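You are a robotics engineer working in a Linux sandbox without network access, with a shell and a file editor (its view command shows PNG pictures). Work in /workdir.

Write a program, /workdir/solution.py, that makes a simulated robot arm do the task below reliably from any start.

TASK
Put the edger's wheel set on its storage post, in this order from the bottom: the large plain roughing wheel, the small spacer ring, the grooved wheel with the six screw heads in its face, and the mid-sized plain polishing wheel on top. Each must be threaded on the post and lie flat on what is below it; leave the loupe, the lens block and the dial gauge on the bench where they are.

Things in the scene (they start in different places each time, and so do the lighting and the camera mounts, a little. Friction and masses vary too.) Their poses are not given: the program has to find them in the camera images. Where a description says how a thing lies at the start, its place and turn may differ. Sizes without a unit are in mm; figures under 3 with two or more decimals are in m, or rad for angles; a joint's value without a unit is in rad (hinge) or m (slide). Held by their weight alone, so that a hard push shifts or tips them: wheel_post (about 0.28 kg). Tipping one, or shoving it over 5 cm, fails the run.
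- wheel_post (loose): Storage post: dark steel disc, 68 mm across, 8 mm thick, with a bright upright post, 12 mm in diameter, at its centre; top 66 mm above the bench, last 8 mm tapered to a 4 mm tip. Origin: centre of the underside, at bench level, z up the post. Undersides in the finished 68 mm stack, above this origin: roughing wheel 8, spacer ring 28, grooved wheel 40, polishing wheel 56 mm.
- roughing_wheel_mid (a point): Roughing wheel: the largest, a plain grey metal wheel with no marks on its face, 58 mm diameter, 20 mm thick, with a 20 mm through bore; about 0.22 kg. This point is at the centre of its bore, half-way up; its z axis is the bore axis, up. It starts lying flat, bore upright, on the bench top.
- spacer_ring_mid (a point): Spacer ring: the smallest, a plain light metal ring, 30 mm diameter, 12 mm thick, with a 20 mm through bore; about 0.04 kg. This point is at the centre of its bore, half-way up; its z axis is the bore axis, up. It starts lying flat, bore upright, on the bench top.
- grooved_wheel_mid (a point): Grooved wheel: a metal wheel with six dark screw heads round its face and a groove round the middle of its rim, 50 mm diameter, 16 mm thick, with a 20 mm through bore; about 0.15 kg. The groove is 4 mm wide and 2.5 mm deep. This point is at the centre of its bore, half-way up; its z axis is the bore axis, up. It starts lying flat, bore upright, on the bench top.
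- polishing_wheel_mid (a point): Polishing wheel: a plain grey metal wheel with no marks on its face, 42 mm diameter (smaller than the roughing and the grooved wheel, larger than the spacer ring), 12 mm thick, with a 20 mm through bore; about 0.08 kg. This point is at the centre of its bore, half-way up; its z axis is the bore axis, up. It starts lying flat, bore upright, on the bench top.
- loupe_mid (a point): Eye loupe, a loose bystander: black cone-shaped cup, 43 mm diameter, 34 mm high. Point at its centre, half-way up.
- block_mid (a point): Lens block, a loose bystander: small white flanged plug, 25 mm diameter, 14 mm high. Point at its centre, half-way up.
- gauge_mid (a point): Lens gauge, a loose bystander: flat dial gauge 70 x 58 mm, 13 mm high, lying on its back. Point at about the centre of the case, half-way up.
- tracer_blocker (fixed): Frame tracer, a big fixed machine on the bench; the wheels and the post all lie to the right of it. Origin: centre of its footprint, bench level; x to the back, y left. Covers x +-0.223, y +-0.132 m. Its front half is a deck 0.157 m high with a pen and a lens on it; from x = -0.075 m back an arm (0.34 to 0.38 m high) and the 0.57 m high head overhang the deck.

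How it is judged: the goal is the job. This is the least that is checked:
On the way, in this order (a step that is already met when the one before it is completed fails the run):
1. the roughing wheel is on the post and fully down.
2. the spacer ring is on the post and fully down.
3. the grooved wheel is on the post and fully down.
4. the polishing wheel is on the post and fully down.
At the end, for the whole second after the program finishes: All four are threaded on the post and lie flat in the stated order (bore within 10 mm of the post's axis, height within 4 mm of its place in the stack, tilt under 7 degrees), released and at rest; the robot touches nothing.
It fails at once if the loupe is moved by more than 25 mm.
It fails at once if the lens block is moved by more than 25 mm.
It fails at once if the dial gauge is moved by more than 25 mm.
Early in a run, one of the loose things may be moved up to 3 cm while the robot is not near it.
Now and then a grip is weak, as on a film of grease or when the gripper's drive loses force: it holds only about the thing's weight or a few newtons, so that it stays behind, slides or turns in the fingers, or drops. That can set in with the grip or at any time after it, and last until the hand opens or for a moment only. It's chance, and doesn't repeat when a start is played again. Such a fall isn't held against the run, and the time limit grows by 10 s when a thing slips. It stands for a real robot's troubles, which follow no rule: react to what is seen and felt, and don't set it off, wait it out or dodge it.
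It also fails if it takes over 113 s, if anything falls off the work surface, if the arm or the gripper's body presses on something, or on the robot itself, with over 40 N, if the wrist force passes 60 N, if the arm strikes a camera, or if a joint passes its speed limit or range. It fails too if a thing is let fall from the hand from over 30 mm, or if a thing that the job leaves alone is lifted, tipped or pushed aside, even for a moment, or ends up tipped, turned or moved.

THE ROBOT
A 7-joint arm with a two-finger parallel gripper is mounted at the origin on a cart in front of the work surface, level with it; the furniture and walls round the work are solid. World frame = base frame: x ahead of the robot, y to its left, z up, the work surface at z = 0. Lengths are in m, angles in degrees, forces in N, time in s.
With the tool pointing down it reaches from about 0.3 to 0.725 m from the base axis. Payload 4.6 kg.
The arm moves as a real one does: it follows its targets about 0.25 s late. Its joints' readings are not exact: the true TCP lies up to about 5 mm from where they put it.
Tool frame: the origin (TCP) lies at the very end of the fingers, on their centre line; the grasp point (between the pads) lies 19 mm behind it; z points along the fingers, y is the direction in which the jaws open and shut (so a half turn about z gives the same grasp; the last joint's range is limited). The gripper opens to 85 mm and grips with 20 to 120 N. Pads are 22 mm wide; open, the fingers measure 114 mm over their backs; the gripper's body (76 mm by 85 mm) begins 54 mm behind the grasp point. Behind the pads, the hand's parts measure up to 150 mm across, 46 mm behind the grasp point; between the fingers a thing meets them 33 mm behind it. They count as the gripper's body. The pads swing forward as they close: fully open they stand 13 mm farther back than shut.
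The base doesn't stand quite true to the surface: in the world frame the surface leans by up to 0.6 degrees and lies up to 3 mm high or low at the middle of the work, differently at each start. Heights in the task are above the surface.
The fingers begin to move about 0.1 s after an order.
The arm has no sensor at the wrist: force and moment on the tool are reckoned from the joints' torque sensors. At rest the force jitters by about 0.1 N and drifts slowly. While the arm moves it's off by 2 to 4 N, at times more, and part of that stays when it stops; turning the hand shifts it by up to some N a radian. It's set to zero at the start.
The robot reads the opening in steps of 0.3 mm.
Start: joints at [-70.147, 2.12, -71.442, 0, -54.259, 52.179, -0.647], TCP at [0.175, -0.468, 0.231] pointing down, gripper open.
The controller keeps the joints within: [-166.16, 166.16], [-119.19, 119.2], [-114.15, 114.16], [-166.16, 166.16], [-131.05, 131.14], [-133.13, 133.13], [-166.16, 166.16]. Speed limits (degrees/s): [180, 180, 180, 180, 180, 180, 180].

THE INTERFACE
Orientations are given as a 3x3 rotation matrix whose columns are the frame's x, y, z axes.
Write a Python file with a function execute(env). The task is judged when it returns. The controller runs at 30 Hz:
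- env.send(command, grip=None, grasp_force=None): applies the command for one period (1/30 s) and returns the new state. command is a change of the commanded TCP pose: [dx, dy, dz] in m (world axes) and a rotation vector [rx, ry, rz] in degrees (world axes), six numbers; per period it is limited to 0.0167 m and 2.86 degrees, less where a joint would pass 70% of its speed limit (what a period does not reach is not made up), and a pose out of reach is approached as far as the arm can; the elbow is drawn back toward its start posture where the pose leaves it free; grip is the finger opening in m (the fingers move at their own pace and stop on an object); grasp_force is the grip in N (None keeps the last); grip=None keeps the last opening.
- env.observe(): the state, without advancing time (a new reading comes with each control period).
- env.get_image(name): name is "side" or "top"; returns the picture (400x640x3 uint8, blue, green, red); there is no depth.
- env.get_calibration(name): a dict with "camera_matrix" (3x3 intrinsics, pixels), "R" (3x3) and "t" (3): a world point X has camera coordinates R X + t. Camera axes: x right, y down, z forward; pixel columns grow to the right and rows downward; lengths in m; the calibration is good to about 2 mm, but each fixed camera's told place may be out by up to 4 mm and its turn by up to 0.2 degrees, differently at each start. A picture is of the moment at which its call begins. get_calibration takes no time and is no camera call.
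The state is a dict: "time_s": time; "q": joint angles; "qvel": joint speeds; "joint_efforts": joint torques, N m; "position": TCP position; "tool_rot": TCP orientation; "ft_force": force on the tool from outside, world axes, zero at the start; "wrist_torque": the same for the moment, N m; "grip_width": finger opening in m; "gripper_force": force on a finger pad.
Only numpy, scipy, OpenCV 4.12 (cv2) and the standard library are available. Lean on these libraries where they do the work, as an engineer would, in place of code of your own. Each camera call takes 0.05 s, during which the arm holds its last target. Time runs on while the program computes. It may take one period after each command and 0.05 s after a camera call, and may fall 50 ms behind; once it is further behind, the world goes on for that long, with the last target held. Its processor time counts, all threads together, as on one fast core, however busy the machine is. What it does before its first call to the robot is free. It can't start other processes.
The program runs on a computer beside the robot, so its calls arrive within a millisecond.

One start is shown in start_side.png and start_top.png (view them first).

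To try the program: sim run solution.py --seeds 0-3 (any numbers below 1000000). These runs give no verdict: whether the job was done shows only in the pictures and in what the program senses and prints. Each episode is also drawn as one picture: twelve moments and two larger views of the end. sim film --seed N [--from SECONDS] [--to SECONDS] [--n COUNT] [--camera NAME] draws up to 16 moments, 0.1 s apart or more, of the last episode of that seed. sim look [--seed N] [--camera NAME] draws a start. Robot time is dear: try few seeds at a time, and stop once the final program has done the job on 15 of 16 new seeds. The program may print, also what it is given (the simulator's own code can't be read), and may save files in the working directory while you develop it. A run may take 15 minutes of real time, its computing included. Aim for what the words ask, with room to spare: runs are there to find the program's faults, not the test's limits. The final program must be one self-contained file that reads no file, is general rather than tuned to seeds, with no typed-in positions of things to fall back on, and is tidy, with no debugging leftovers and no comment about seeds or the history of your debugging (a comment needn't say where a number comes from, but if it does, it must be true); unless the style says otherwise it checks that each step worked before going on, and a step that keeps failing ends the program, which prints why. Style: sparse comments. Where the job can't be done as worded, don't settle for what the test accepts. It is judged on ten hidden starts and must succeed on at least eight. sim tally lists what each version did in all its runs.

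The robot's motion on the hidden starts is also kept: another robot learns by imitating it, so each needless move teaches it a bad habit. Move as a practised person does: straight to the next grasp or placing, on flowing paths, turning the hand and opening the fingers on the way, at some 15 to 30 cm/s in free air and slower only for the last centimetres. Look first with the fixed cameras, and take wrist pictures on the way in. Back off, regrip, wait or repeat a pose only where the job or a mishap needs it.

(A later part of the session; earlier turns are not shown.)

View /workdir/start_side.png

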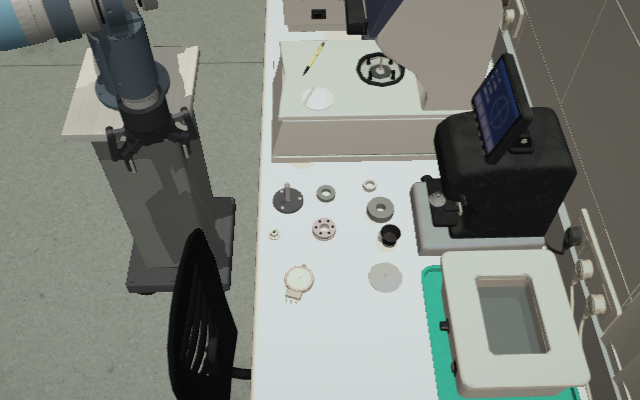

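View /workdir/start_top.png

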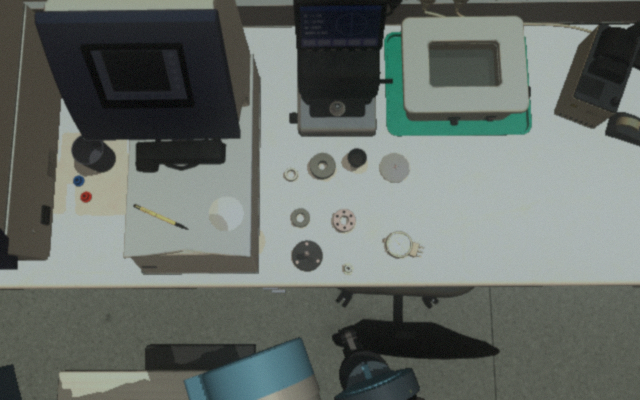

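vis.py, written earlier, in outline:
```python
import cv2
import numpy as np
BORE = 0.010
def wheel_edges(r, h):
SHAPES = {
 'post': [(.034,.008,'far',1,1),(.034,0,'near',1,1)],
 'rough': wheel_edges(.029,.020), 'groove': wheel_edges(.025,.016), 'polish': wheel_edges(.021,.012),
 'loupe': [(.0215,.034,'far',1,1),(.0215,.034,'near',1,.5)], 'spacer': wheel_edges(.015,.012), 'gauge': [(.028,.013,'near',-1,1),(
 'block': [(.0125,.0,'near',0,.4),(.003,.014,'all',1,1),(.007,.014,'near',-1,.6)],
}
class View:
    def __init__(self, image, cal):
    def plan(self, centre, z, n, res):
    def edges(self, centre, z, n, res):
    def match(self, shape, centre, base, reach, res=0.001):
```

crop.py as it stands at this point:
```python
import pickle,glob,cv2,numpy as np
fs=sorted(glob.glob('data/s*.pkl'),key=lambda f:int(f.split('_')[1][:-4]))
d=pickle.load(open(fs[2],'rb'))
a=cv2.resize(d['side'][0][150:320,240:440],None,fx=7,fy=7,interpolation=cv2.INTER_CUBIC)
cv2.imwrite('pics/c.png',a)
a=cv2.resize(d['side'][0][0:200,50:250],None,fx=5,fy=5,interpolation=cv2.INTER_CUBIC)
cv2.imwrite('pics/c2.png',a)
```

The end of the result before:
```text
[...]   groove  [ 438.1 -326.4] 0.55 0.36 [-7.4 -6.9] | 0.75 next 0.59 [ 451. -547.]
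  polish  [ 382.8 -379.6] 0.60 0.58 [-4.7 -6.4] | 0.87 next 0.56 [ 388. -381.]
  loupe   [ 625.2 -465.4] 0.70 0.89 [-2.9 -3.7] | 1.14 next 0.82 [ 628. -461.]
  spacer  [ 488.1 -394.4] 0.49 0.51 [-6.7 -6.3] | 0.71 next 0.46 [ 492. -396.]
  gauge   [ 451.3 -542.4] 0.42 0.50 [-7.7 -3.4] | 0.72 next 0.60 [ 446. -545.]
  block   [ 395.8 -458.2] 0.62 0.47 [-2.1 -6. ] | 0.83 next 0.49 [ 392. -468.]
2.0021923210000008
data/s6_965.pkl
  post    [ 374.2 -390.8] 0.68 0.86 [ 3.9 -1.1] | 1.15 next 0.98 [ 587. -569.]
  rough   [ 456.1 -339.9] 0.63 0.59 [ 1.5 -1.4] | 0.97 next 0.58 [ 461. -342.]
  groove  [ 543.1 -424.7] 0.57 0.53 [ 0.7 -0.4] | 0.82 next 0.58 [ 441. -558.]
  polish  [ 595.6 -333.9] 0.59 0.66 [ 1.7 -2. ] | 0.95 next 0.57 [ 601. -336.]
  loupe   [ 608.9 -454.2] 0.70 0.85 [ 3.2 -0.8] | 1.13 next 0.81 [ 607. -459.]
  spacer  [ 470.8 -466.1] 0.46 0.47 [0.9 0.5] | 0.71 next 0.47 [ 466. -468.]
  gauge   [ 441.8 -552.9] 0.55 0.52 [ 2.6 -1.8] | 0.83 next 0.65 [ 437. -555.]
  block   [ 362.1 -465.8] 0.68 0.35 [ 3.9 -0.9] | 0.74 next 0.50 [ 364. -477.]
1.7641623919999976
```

```bash
cd /workdir; cat > exp1.py <<'E'
import numpy as np, cv2, pickle
from scipy.spatial.transform import Rotation as Rot
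def execute(env):
    L=[];I={}
    st=env.observe();cmd=st['position'].copy();Rc=st['tool_rot'].copy()
    def step(p,R=None,**k):
        nonlocal cmd,Rc,st
        rv=np.zeros(3) if R is None else Rot.from_matrix(R@Rc.T).as_rotvec(degrees=True)
        st=env.send(np.r_[p-cmd,rv],**k);cmd=p.copy()
        if R is not None:Rc=R
        L.append(dict(st,cmd=cmd.copy()))
    def go(p,T,R=None,**k):
        p0=cmd.copy();R0=Rc.copy();n=int(T*30)
        rv=np.zeros(3) if R is None else Rot.from_matrix(R@R0.T).as_rotvec()
        for i in range(1,n+1):
            u=i/n;u=u*u*(3-2*u);step(p0+(np.array(p)-p0)*u,Rot.from_rotvec(rv*u).as_matrix()@R0,**k)
    def wait(n,**k):
        for _ in range(n):step(cmd,**k)
    def snap(n): I[n]=(env.observe(),env.get_image('side'),env.get_image('top'))
    def touch(zmin,v):
        f0=st['ft_force'][2]
        while cmd[2]>zmin:
            step(cmd-[0,0,v/30])
            if st['ft_force'][2]-f0>8:
                print('contact',st['time_s'],st['position'],cmd,st['ft_force']);step(np.r_[cmd[:2],st['position'][2]+.0005]);break
        wait(12)
    R=np.array([[0,-1,0],[-1,0,0],[0,0,-1.]])
    w=np.array([.500,-.3355]);p=np.array([.497,-.489])
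    go([*w,.08],1.8,R);wait(15);snap('above')
    go([*w,.008],.7);wait(12);snap('low')
    touch(-.025,.015);snap('touch')
    go(cmd+[0,0,.014],.3);wait(25,grip=.04,grasp_force=40);snap('closed')
    z=cmd[2];go(cmd+[0,0,.09],.7);go([*p,z+.09],1);wait(12);snap('hover')
    go([*p,z+.072],.4);wait(12);snap('hover2')
    touch(z-.002,.02);snap('placed');wait(15,grip=.075);go(cmd+[0,0,.09],.7);wait(10);snap('end')
    w=np.array([.379,-.386]);go([*w,.08],.8,grip=.055);go([*w,z+.001],.6);wait(12);snap('s_low');wait(25,grip=.01);snap('s_closed')
    go(cmd+[0,0,.085],.7);go([*p,z+.085],1);wait(12);snap('s_hover')
    pickle.dump((L,I,{c:env.get_calibration(c) for c in('side','top')}),open('/workdir/data/e1.pkl','wb'))
E
sim run exp1.py --seeds 0; python3 -c "import matplotlib; print(matplotlib.__version__)"
```

```text
seed 0: ran (19.64 s, 0.21 s of it while the program computed)
  peaks (forces smoothed over 0.04 s; joint_speed as a share of its limit): {'wrist_N': 40.05, 'joint_speed': 0.38}
  printed:
    contact 5.3333 [ 0.50006337 -0.33563204 -0.01392256] [ 0.5    -0.3355 -0.018 ] [-5.64145863  3.7163979  27.37866183]
    contact 10.9333 [ 0.49719564 -0.48951965  0.06335777] [ 0.497      -0.489       0.05791077] [-1.162845   -1.49515044 10.33487213]
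seed 0 drawn, picture: /workdir/pics/film_9_0.png
1 run
Traceback (most recent call last):
  File "<string>", line 1, in <module>
    import matplotlib; print(matplotlib.__version__)
    ^^^^^^^^^^^^^^^^^
ModuleNotFoundError: No module named 'matplotlib'
```

```bash
cd /workdir; cat > a1.py <<'E'
import pickle,numpy as np,cv2
L,I,cal=pickle.load(open('data/e1.pkl','rb'))
np.set_printoptions(precision=1,suppress=True,linewidth=200)
for i,s in enumerate(L):
    t=s['time_s']
    if (t<12.5 and i%3==0) or 5.1<t<5.8 or 6.1<t<7 or 10.7<t<11.4: print('%.2f'%t,s['cmd']*1e3,s['position']*1e3,s['ft_force'],'%.1f %.1f'%(s['grip_width']*1e3,s['gripper_force']))
T=[]
for k,(s,a,b) in I.items():
    c=cal['side'];p=c['camera_matrix']@(c['R']@s['position']+c['t']);u,v=(p[:2]/p[2]).astype(int)
    t=cv2.resize(a[v-45:v+45,u-45:u+45],None,fx=5,fy=5,interpolation=cv2.INTER_CUBIC);cv2.putText(t,k,(5,20),0,.7,(0,0,255),2);T.append(t)
T+=[T[0]*0]*(12-len(T))
cv2.imwrite('pics/c.png',np.vstack([np.hstack(T[i:i+4]) for i in(0,4,8)]))
cv2.imwrite('pics/c2.png',np.vstack([np.hstack(I[k][1:]) for k in('above','hover')]))
E
python3 a1.py
```

View /workdir/pics/c.png

View /workdir/pics/c2.png

```text
0.03 [ 175.4 -468.1  231. ] [ 175.1 -468.2  231.2] [ 0.1  0.  -0.1] 85.4 0.0
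0.13 [ 180.2 -466.1  228.8] [ 175.1 -468.2  231.2] [-0.2 -0.2 -0.1] 85.4 0.0
0.23 [ 190.  -462.1  224.2] [ 176.5 -467.9  231.2] [-1.4 -0.6 -0.1] 85.4 0.0
0.33 [ 204.4 -456.3  217.5] [ 181.2 -466.3  229.1] [-2.5 -2.3  0.7] 85.4 0.0
0.43 [ 222.5 -448.8  209.1] [ 189.8 -462.7  224.8] [-2.1 -1.6  0.3] 85.4 0.0
0.53 [ 243.8 -440.2  199.2] [ 202.5 -457.7  219. ] [-2.  -0.9 -0.4] 85.4 0.0
0.63 [ 267.4 -430.5  188.2] [ 219.  -451.3  211.8] [-1.2 -1.  -0. ] 85.4 0.0
0.73 [ 292.9 -420.1  176.3] [ 238.7 -443.5  202.8] [-0.7  0.4 -0.9] 85.4 0.0
0.83 [ 319.5 -409.2  164. ] [ 261.  -434.7  192.5] [-1.5  0.3  1.6] 85.4 0.0
0.93 [ 346.6 -398.2  151.4] [ 285.4 -425.   181.2] [-0.8 -0.9 -0.2] 85.4 0.0
1.03 [ 373.4 -387.2  138.9] [ 311.1 -414.7  169.3] [-0.1 -0.1  0.4] 85.4 0.0
1.13 [ 399.3 -376.6  126.8] [ 337.2 -403.8  156.7] [-0.4 -0.2 -0.7] 85.4 0.0
1.23 [ 423.7 -366.7  115.5] [ 363.3 -392.7  144. ] [ 0.4 -1.3 -0.5] 85.4 0.0
1.33 [ 445.8 -357.6  105.2] [ 389.  -382.2  132.1] [-0.6 -0.7  0.8] 85.4 0.0
1.43 [ 465.  -349.8   96.3] [ 413.4 -372.1  120.8] [ 0.   0.2 -0.1] 85.4 0.0
1.53 [ 480.7 -343.4   89. ] [ 435.9 -362.8  110.3] [-0.4 -0.6  0.3] 85.4 0.0
1.63 [ 492.2 -338.7   83.6] [ 456.  -354.7  101.1] [ 1.3 -0.7 -0.2] 85.4 0.0
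1.73 [ 498.7 -336.    80.6] [ 472.5 -347.6   93.3] [ 1.1 -0.3 -1. ] 85.4 0.0
1.83 [ 500.  -335.5   80. ] [ 484.9 -342.1   87.3] [ 1.7 -0.6 -0.8] 85.4 0.0
1.93 [ 500.  -335.5   80. ] [ 492.7 -338.6   83.6] [ 1.8 -0.4 -0.8] 85.4 0.0
2.03 [ 500.  -335.5   80. ] [ 496.7 -336.9   81.8] [ 1.6  0.2 -1.2] 85.4 0.0
2.13 [ 500.  -335.5   80. ] [ 498.5 -336.2   81. ] [ 1.2  0.1 -1.8] 85.4 0.0
2.23 [ 500.  -335.5   80. ] [ 499.3 -336.    80.6] [ 0.8  0.3 -1.7] 85.4 0.0
2.43 [ 500.  -335.5   79.5] [ 499.8 -335.8   80.3] [ 0.6  0.2 -1.7] 85.4 0.0
2.53 [ 500.  -335.5   73.2] [ 499.9 -335.7   80.1] [ 0.7  0.1 -1.6] 85.4 0.0
2.63 [ 500.  -335.5   61.3] [ 500.2 -335.8   78.9] [ 1.5  0.2 -0.7] 85.4 0.0
2.73 [ 500.  -335.5   46.6] [ 500.5 -336.    73.1] [ 1.8 -0.2 -0.4] 85.4 0.0
2.83 [ 500.  -335.5   31.4] [ 500.3 -335.9   62.9] [ 1.8 -0.4  0.5] 85.4 0.0
2.93 [ 500.  -335.5   18.3] [ 500.2 -335.8   50.1] [ 2.7 -0.   0.6] 85.4 0.0
3.03 [ 500.  -335.5    9.8] [ 500.1 -335.7   36.5] [ 2.8  0.  -0.1] 85.4 0.0
3.13 [ 500.  -335.5    8. ] [ 500.  -335.6   24.4] [ 3.  -0.9 -0.5] 85.4 0.0
3.23 [ 500.  -335.5    8. ] [ 499.9 -335.6   16. ] [ 2.6 -1.   0.3] 85.4 0.0
3.33 [ 500.  -335.5    8. ] [ 499.9 -335.6   11.8] [ 2.1 -0.6  0.8] 85.4 0.0
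3.43 [ 500.  -335.5    8. ] [ 500.1 -335.7    9.9] [ 1.5 -0.8  0.8] 85.4 0.0
3.63 [ 500.  -335.5    7.5] [ 500.1 -335.7    8.6] [ 1.2 -0.6  0.9] 85.4 0.0
3.73 [ 500.  -335.5    6. ] [ 500.1 -335.7    8.3] [ 1.3 -0.4  0.8] 85.4 0.0
3.83 [ 500.  -335.5    4.5] [ 500.1 -335.7    7.6] [ 1.3 -0.7  1. ] 85.4 0.0
3.93 [ 500.  -335.5    3. ] [ 500.1 -335.7    6.4] [ 1.  -0.5  1. ] 85.4 0.0
4.03 [ 500.  -335.5    1.5] [ 500.  -335.7    5.1] [ 0.9 -0.1  1.2] 85.4 0.0
4.13 [ 500.  -335.5    0. ] [ 500.  -335.6    3.6] [ 1.3 -0.3  1.2] 85.4 0.0
4.23 [ 500.  -335.5   -1.5] [ 500.  -335.6    2.1] [ 1.5 -0.1  1.1] 85.4 0.0
4.33 [ 500.  -335.5   -3. ] [ 500.  -335.6    0.7] [ 1.4 -0.   0.6] 85.4 0.0
4.43 [ 500.  -335.5   -4.5] [ 500.  -335.7   -0.8] [1.3 0.  0.3] 85.4 0.0
4.53 [ 500.  -335.5   -6. ] [ 500.  -335.6   -2.3] [ 1.4 -0.4  0.8] 85.4 0.0
4.63 [ 500.  -335.5   -7.5] [ 500.  -335.6   -3.8] [ 1.1 -0.3  0.8] 85.4 0.0
4.73 [ 500.  -335.5   -9. ] [ 500.  -335.6   -5.3] [ 1.1 -0.3  0.9] 85.4 0.0
4.83 [ 500.  -335.5  -10.5] [ 500.  -335.6   -6.8] [ 1.1 -0.4  0.6] 85.4 0.0
4.93 [ 500.  -335.5  -12. ] [ 500.  -335.6   -8.3] [ 1.1 -0.2  0.4] 85.4 0.0
5.03 [ 500.  -335.5  -13.5] [ 500.  -335.7   -9.8] [ 1.  -0.4  0.4] 85.4 0.0
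5.13 [ 500.  -335.5  -15. ] [ 500.  -335.6  -11.3] [ 0.9 -0.6  0.5] 85.4 0.0
5.17 [ 500.  -335.5  -15.5] [ 500.  -335.6  -11.8] [ 0.7 -0.9  0.8] 85.4 0.0
5.20 [ 500.  -335.5  -16. ] [ 500.  -335.6  -12.3] [ 0.5 -0.9  0.8] 85.4 0.0
5.23 [ 500.  -335.5  -16.5] [ 500.  -335.6  -12.8] [ 0.8 -0.9  1. ] 85.4 0.0
5.27 [ 500.  -335.5  -17. ] [ 500.  -335.6  -13.3] [ 0.8 -1.   1. ] 85.4 0.0
5.30 [ 500.  -335.5  -17.5] [ 500.  -335.6  -13.8] [ 0.9 -0.7  3.7] 85.4 1.6
5.33 [ 500.  -335.5  -18. ] [ 500.1 -335.6  -13.9] [-5.6  3.7 27.4] 85.4 13.4
5.37 [ 500.  -335.5  -13.4] [ 500.1 -335.6  -13.9] [-6.   4.2 31.8] 85.4 15.5
5.40 [ 500.  -335.5  -13.4] [ 500.1 -335.6  -14. ] [-8.   5.6 39.6] 85.4 19.5
5.43 [ 500.  -335.5  -13.4] [ 500.1 -335.6  -14. ] [-8.9  6.2 40.1] 85.4 19.7
5.47 [ 500.  -335.5  -13.4] [ 500.1 -335.7  -13.9] [-8.9  6.2 40. ] 85.4 19.6
5.50 [ 500.  -335.5  -13.4] [ 500.1 -335.7  -13.9] [-9.   6.2 36.3] 85.4 17.9
5.53 [ 500.  -335.5  -13.4] [ 500.1 -335.6  -13.9] [-8.7  6.  31.8] 85.4 15.6
5.57 [ 500.  -335.5  -13.4] [ 500.1 -335.6  -13.9] [-8.5  5.8 28.3] 85.4 13.8
5.60 [ 500.  -335.5  -13.4] [ 500.1 -335.6  -13.9] [-7.2  4.9 25.1] 85.4 12.3
5.63 [ 500.  -335.5  -13.4] [ 500.1 -335.6  -13.9] [-6.   4.1 22.3] 85.4 10.8
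5.67 [ 500.  -335.5  -13.4] [ 500.1 -335.6  -13.9] [-5.3  3.7 20.5] 85.4 9.9
5.70 [ 500.  -335.5  -13.4] [ 500.1 -335.6  -13.9] [-4.7  3.2 18.8] 85.4 9.1
5.73 [ 500.  -335.5  -13.4] [ 500.1 -335.6  -13.9] [-4.1  2.7 17.7] 85.4 8.5
5.77 [ 500.  -335.5  -13.4] [ 500.1 -335.6  -13.9] [-3.7  2.5 16.7] 85.4 8.1
5.93 [ 500.  -335.5  -11.7] [ 500.1 -335.6  -13.9] [-2.4  1.7 14.6] 85.4 7.0
6.03 [ 500.  -335.5   -5.3] [ 500.1 -335.6  -13.8] [ 0.7 -0.6  1.8] 85.4 0.7
6.13 [ 500.  -335.5    0.1] [ 499.9 -335.5  -11.8] [ 1.  -0.8 -1.8] 85.4 0.0
6.17 [ 500.  -335.5    0.6] [ 499.8 -335.4  -10.4] [ 1.4 -0.4 -1.9] 85.4 0.0
6.20 [ 500.  -335.5    0.6] [ 499.8 -335.4   -8.7] [ 1.9 -0.6 -2. ] 85.4 0.0
6.23 [ 500.  -335.5    0.6] [ 499.9 -335.5   -7.1] [ 1.7 -1.1 -2.4] 85.4 0.0
6.27 [ 500.  -335.5    0.6] [ 500.  -335.6   -5.5] [ 1.6 -0.9 -2.7] 85.4 0.0
6.30 [ 500.  -335.5    0.6] [ 500.1 -335.7   -4.1] [ 1.7 -0.4 -2.6] 82.0 0.0
6.33 [ 500.  -335.5    0.6] [ 500.2 -335.7   -3. ] [ 1.9 -0.2 -2.5] 77.7 0.0
6.37 [ 500.  -335.5    0.6] [ 500.2 -335.7   -2.2] [ 2.  -0.3 -2.4] 73.1 0.0
6.40 [ 500.  -335.5    0.6] [ 500.2 -335.7   -1.5] [ 2.  -0.4 -2.3] 68.5 0.0
6.43 [ 500.  -335.5    0.6] [ 500.2 -335.7   -1. ] [ 2.  -0.4 -2.2] 64.0 0.0
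6.47 [ 500.  -335.5    0.6] [ 500.1 -335.7   -0.6] [-2.2 -0.8  2.2] 59.1 2.8
6.50 [ 500.  -335.5    0.6] [ 500.2 -335.7    0. ] [ 2.5 -0.6 -3.1] 57.2 43.1
6.53 [ 500.  -335.5    0.6] [ 500.2 -335.7    0.2] [ 1.8 -0.4 -4.3] 56.9 42.9
6.57 [ 500.  -335.5    0.6] [ 500.1 -335.7    0.2] [ 1.9 -0.5 -4.4] 56.9 43.0
6.60 [ 500.  -335.5    0.6] [ 500.1 -335.6    0.2] [ 1.8 -0.5 -4.3] 56.9 43.0
6.63 [ 500.  -335.5    0.6] [ 500.  -335.6    0.2] [ 1.8 -0.4 -4.3] 56.9 43.0
6.67 [ 500.  -335.5    0.6] [ 499.9 -335.5    0.2] [ 1.8 -0.3 -4.3] 56.9 43.0
6.70 [ 500.  -335.5    0.6] [ 499.9 -335.5    0.2] [ 1.9 -0.2 -4.3] 56.9 43.0
6.73 [ 500.  -335.5    0.6] [ 499.9 -335.5    0.3] [ 2.  -0.3 -4.3] 56.9 43.0
6.77 [ 500.  -335.5    0.6] [ 499.9 -335.5    0.3] [ 1.9 -0.3 -4.4] 56.9 43.0
6.80 [ 500.  -335.5    0.6] [ 499.8 -335.5    0.3] [ 1.8 -0.2 -4.3] 56.9 43.0
6.83 [ 500.  -335.5    0.6] [ 499.9 -335.5    0.4] [ 1.7 -0.2 -4.4] 56.9 43.0
6.87 [ 500.  -335.5    0.6] [ 499.9 -335.5    0.5] [ 1.7 -0.1 -4.5] 56.9 43.0
6.90 [ 500.  -335.5    0.6] [ 499.9 -335.5    0.5] [ 1.7 -0.2 -4.2] 56.9 43.0
6.93 [ 500.  -335.5    0.6] [ 499.9 -335.5    0.5] [ 1.7 -0.  -4.2] 56.9 43.0
6.97 [ 500.  -335.5    0.6] [ 500.  -335.6    0.6] [ 1.6 -0.1 -4.3] 56.9 43.0
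7.13 [ 500.  -335.5    1.2] [ 500.  -335.6    0.7] [ 1.5 -0.  -4.4] 56.9 43.0
7.23 [ 500.  -335.5    9.1] [ 500.  -335.6    0.8] [ 1.8  0.1 -4.7] 56.9 43.0
7.33 [ 500.  -335.5   23.9] [ 499.9 -335.5    3.1] [ 1.6 -0.6 -5.5] 56.9 43.0
7.43 [ 500.  -335.5   42.4] [ 499.8 -335.5   10.3] [ 2.1 -1.2 -5.8] 56.9 43.0
7.53 [ 500.  -335.5   61.3] [ 500.1 -335.6   22.7] [ 3.1 -0.  -4.9] 56.9 43.0
7.63 [ 500.  -335.5   77.7] [ 500.3 -335.8   38.6] [ 2.5  0.6 -5.1] 56.9 43.0
7.73 [ 500.  -335.5   88.3] [ 500.6 -336.    55.5] [ 2.5  0.7 -5.3] 56.9 43.0
7.83 [ 500.  -336.    90.6] [ 500.6 -336.    70.5] [ 2.3  0.1 -3.7] 56.9 43.0
7.93 [ 499.9 -343.    90.6] [ 500.6 -336.    80.9] [ 2.8  0.1 -4.2] 56.9 43.0
8.03 [ 499.6 -356.7   90.6] [ 500.5 -337.6   86.5] [ 2.6  0.8 -3.6] 56.9 43.0
8.13 [ 499.2 -375.3   90.6] [ 499.8 -343.7   89. ] [ 2.3  2.1 -3.1] 56.9 43.0
8.23 [ 498.8 -397.    90.6] [ 499.8 -355.6   90. ] [ 1.3  1.1 -2.2] 56.9 43.0
8.33 [ 498.4 -419.9   90.6] [ 499.6 -371.8   90.5] [ 1.2  0.6 -1.2] 56.9 43.0
8.43 [ 497.9 -442.2   90.6] [ 499.4 -391.3   90.8] [ 1.   0.9 -2.3] 56.9 43.0
8.53 [ 497.5 -462.1   90.6] [ 499.1 -412.5   90.9] [ 2.4  1.7 -3.1] 56.9 43.0
8.63 [ 497.2 -477.6   90.6] [ 498.7 -433.7   90.9] [ 1.2  0.4 -3.3] 56.9 43.0
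8.73 [ 497.  -487.    90.6] [ 498.3 -453.1   90.9] [ 2.1  0.8 -2.9] 56.9 43.0
8.83 [ 497.  -489.    90.6] [ 497.7 -469.    90.7] [ 1.6  0.8 -2.9] 56.9 43.0
8.93 [ 497.  -489.    90.6] [ 497.1 -479.5   90.5] [ 1.4  0.5 -2.8] 56.9 43.0
9.03 [ 497.  -489.    90.6] [ 496.9 -484.7   90.6] [ 0.8 -0.2 -2.8] 56.9 43.0
9.13 [ 497.  -489.    90.6] [ 497.  -487.    90.7] [ 0.5  0.1 -2.9] 56.9 43.0
9.33 [ 497.  -489.    90.2] [ 497.1 -488.6   90.8] [ 0.7  0.4 -2.4] 56.9 43.0
9.43 [ 497.  -489.    85.9] [ 497.1 -488.8   90.7] [ 0.7  0.3 -2.5] 56.9 43.0
9.53 [ 497.  -489.    79.3] [ 497.1 -489.    90.1] [ 1.   0.1 -1.9] 56.9 43.0
9.63 [ 497.  -489.    73.9] [ 497.3 -489.3   86.6] [ 0.6 -0.8 -1.2] 56.9 43.0
9.73 [ 497.  -489.    72.6] [ 497.1 -489.2   81.3] [ 1.2 -2.  -1.3] 56.9 43.0
9.83 [ 497.  -489.    72.6] [ 496.9 -489.    76.9] [ 1.6 -1.9 -0.9] 56.9 43.0
9.93 [ 497.  -489.    72.6] [ 496.9 -489.1   74.7] [ 1.2 -2.1 -0.2] 56.9 43.0
10.03 [ 497.  -489.    72.6] [ 497.  -489.1   73.7] [ 0.9 -2.1 -0.4] 56.9 43.0
10.23 [ 497.  -489.    71.9] [ 497.  -489.2   73. ] [ 1.3 -2.  -0.2] 56.9 43.0
10.33 [ 497.  -489.    69.9] [ 497.  -489.2   72.7] [ 1.3 -1.9 -0. ] 56.9 43.0
10.43 [ 497.  -489.    67.9] [ 497.1 -489.2   71.9] [ 1.4 -1.8 -0.2] 56.9 43.0
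10.53 [ 497.  -489.    65.9] [ 497.  -489.2   70.4] [ 1.1 -1.4 -0.4] 56.9 43.0
10.63 [ 497.  -489.    63.9] [ 497.  -489.2   68.6] [ 1.5 -1.5 -0.2] 56.9 43.0
10.73 [ 497.  -489.    61.9] [ 497.  -489.1   66.7] [ 1.4 -1.3 -0.1] 56.9 43.0
10.77 [ 497.  -489.    61.2] [ 497.  -489.2   66. ] [ 1.3 -1.2 -0. ] 56.9 43.0
10.80 [ 497.  -489.    60.6] [ 497.  -489.1   65.4] [ 1.4 -1.2  0. ] 56.9 43.0
10.83 [ 497.  -489.    59.9] [ 497.  -489.1   64.7] [ 1.3 -1.1  0.3] 56.9 43.0
10.87 [ 497.  -489.    59.2] [ 497.  -489.2   64.1] [ 0.6 -1.8  4.8] 56.9 43.4
10.90 [ 497.  -489.    58.6] [ 497.1 -489.4   63.7] [-0.3 -1.5  7.8] 56.9 43.6
10.93 [ 497.  -489.    57.9] [ 497.2 -489.5   63.4] [-1.2 -1.5 10.3] 56.9 43.9
10.97 [ 497.  -489.    63.9] [ 497.3 -489.7   63. ] [-1.7 -1.5 13.4] 56.9 44.1
11.00 [ 497.  -489.    63.9] [ 497.3 -489.8   62.6] [-2.4 -1.4 15.8] 56.9 44.4
11.03 [ 497.  -489.    63.9] [ 497.4 -489.9   62.5] [-2.3 -0.8 15.9] 56.9 44.4
11.07 [ 497.  -489.    63.9] [ 497.4 -489.9   62.5] [-2.  -0.8 15.7] 56.9 44.4
11.10 [ 497.  -489.    63.9] [ 497.4 -489.9   62.5] [-2.1 -0.8 15.6] 56.9 44.3
11.13 [ 497.  -489.    63.9] [ 497.4 -489.9   62.5] [-2.2 -0.5 15. ] 56.9 44.3
11.17 [ 497.  -489.    63.9] [ 497.4 -489.9   62.6] [-0.9  0.1 13.5] 56.9 44.2
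11.20 [ 497.  -489.    63.9] [ 497.4 -489.9   62.7] [-0.1  0.2 12.1] 56.9 44.1
11.23 [ 497.  -489.    63.9] [ 497.4 -489.9   62.8] [ 0.2  0.3 11. ] 56.9 44.0
11.27 [ 497.  -489.    63.9] [ 497.4 -489.9   62.9] [ 0.2  0.3 10.1] 56.9 44.0
11.30 [ 497.  -489.    63.9] [ 497.4 -489.9   63. ] [0.3 0.3 9.5] 56.9 43.9
11.33 [ 497.  -489.    63.9] [ 497.4 -489.9   63.1] [0.4 0.3 8.9] 56.9 43.9
11.37 [ 497.  -489.    63.9] [ 497.4 -489.9   63.1] [0.3 0.4 8.6] 56.9 43.8
11.62 [ 497.  -489.    63.9] [ 497.4 -489.9   63.3] [0.6 0.5 7.3] 56.9 43.8
11.72 [ 497.  -489.    63.9] [ 497.3 -489.8   63.3] [ 1.2 -0.7  0.6] 65.2 0.0
11.82 [ 497.  -489.    63.9] [ 496.9 -489.5   63.2] [ 1.5 -0.8  0.3] 75.0 0.0
11.92 [ 497.  -489.    63.9] [ 496.8 -489.3   63.3] [ 1.8 -0.9  0.3] 75.0 0.0
12.02 [ 497.  -489.    63.9] [ 496.8 -489.3   63.4] [ 1.8 -1.  -0. ] 75.0 0.0
12.12 [ 497.  -489.    66.2] [ 496.8 -489.3   63.6] [ 1.9 -0.9 -0.1] 75.0 0.0
12.22 [ 497.  -489.    76.7] [ 496.8 -489.3   64.2] [ 1.7 -0.8 -0.9] 75.0 0.0
12.32 [ 497.  -489.    93.1] [ 496.6 -489.2   68. ] [ 1.3 -0.  -2. ] 75.0 0.0
12.42 [ 497.  -489.   112.1] [ 496.8 -489.2   77.1] [ 0.4 -0.4 -2.6] 75.0 0.0
```

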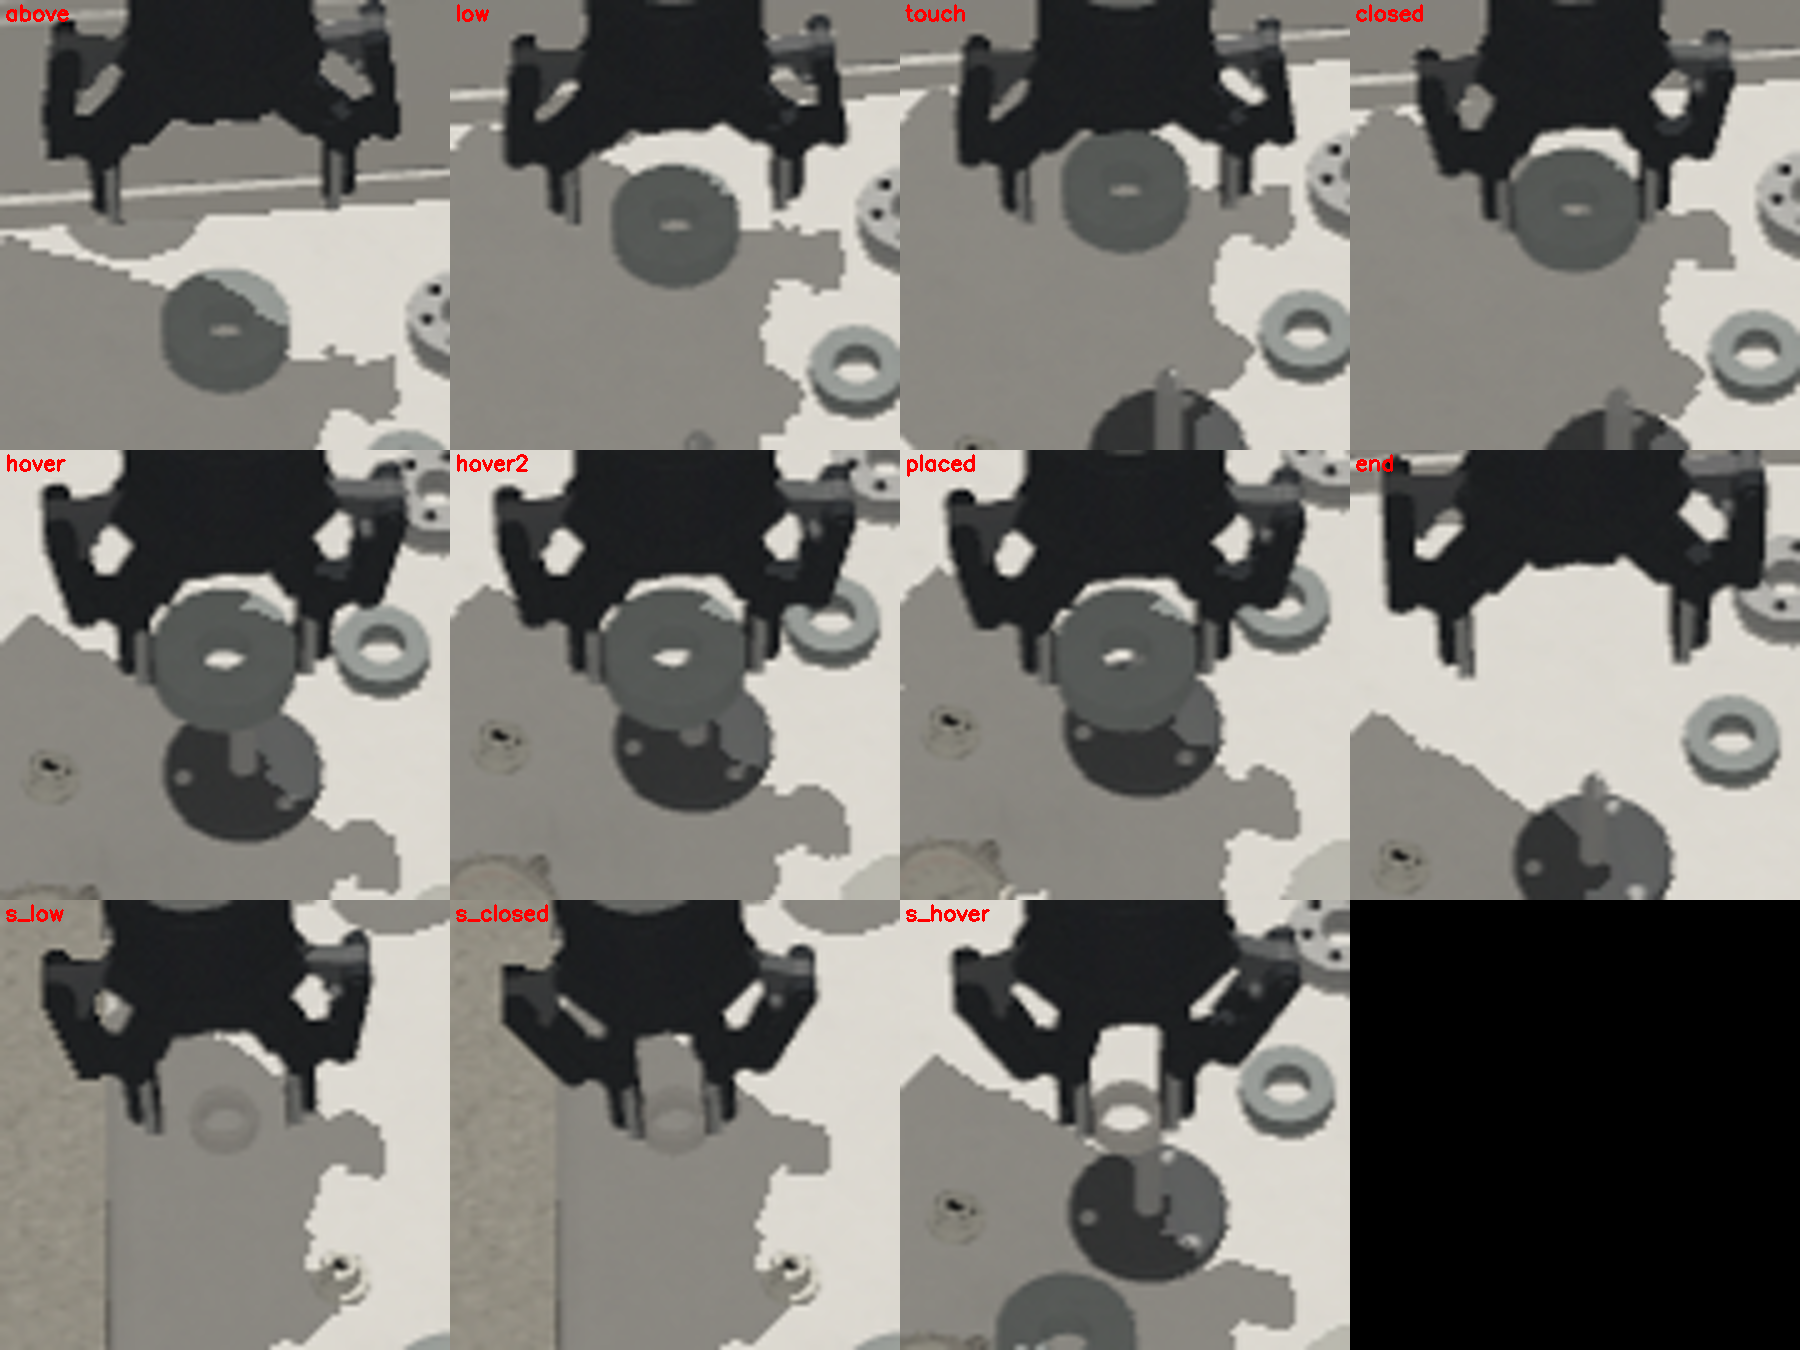

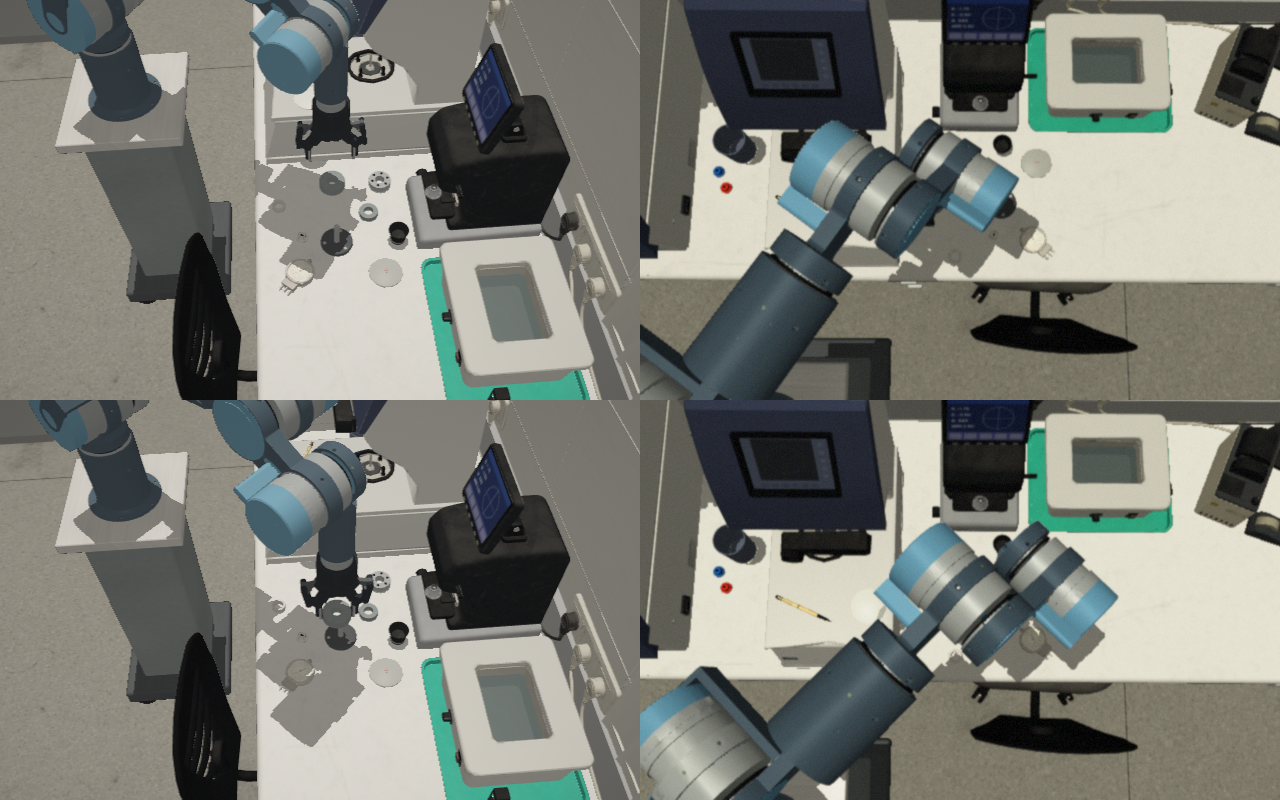

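```bash
cd /workdir; cat > a2.py <<'E'
import pickle,numpy as np,cv2
from vis import *
L,I,cal=pickle.load(open('data/e1.pkl','rb'))
T=[]
for k in('above','closed','hover','s_closed'):
    s,a,b=I[k];V=View(a,cal['side']);p=s['position']
    t=V.plan(p[:2],p[2]+.165,200,.0003);t=np.clip(t*2,0,255).astype('u1');cv2.drawMarker(t,(200,200),(0,0,255))
    for r in(30,40):cv2.circle(t,(200,200),int(r/.3),(0,255,0),1)
    T.append(cv2.resize(t[::-1],None,fx=1.5,fy=1.5))
cv2.imwrite('pics/c.png',np.vstack([np.hstack(T[:2]),np.hstack(T[2:])]))
E
python3 a2.py
```

View /workdir/pics/c.png

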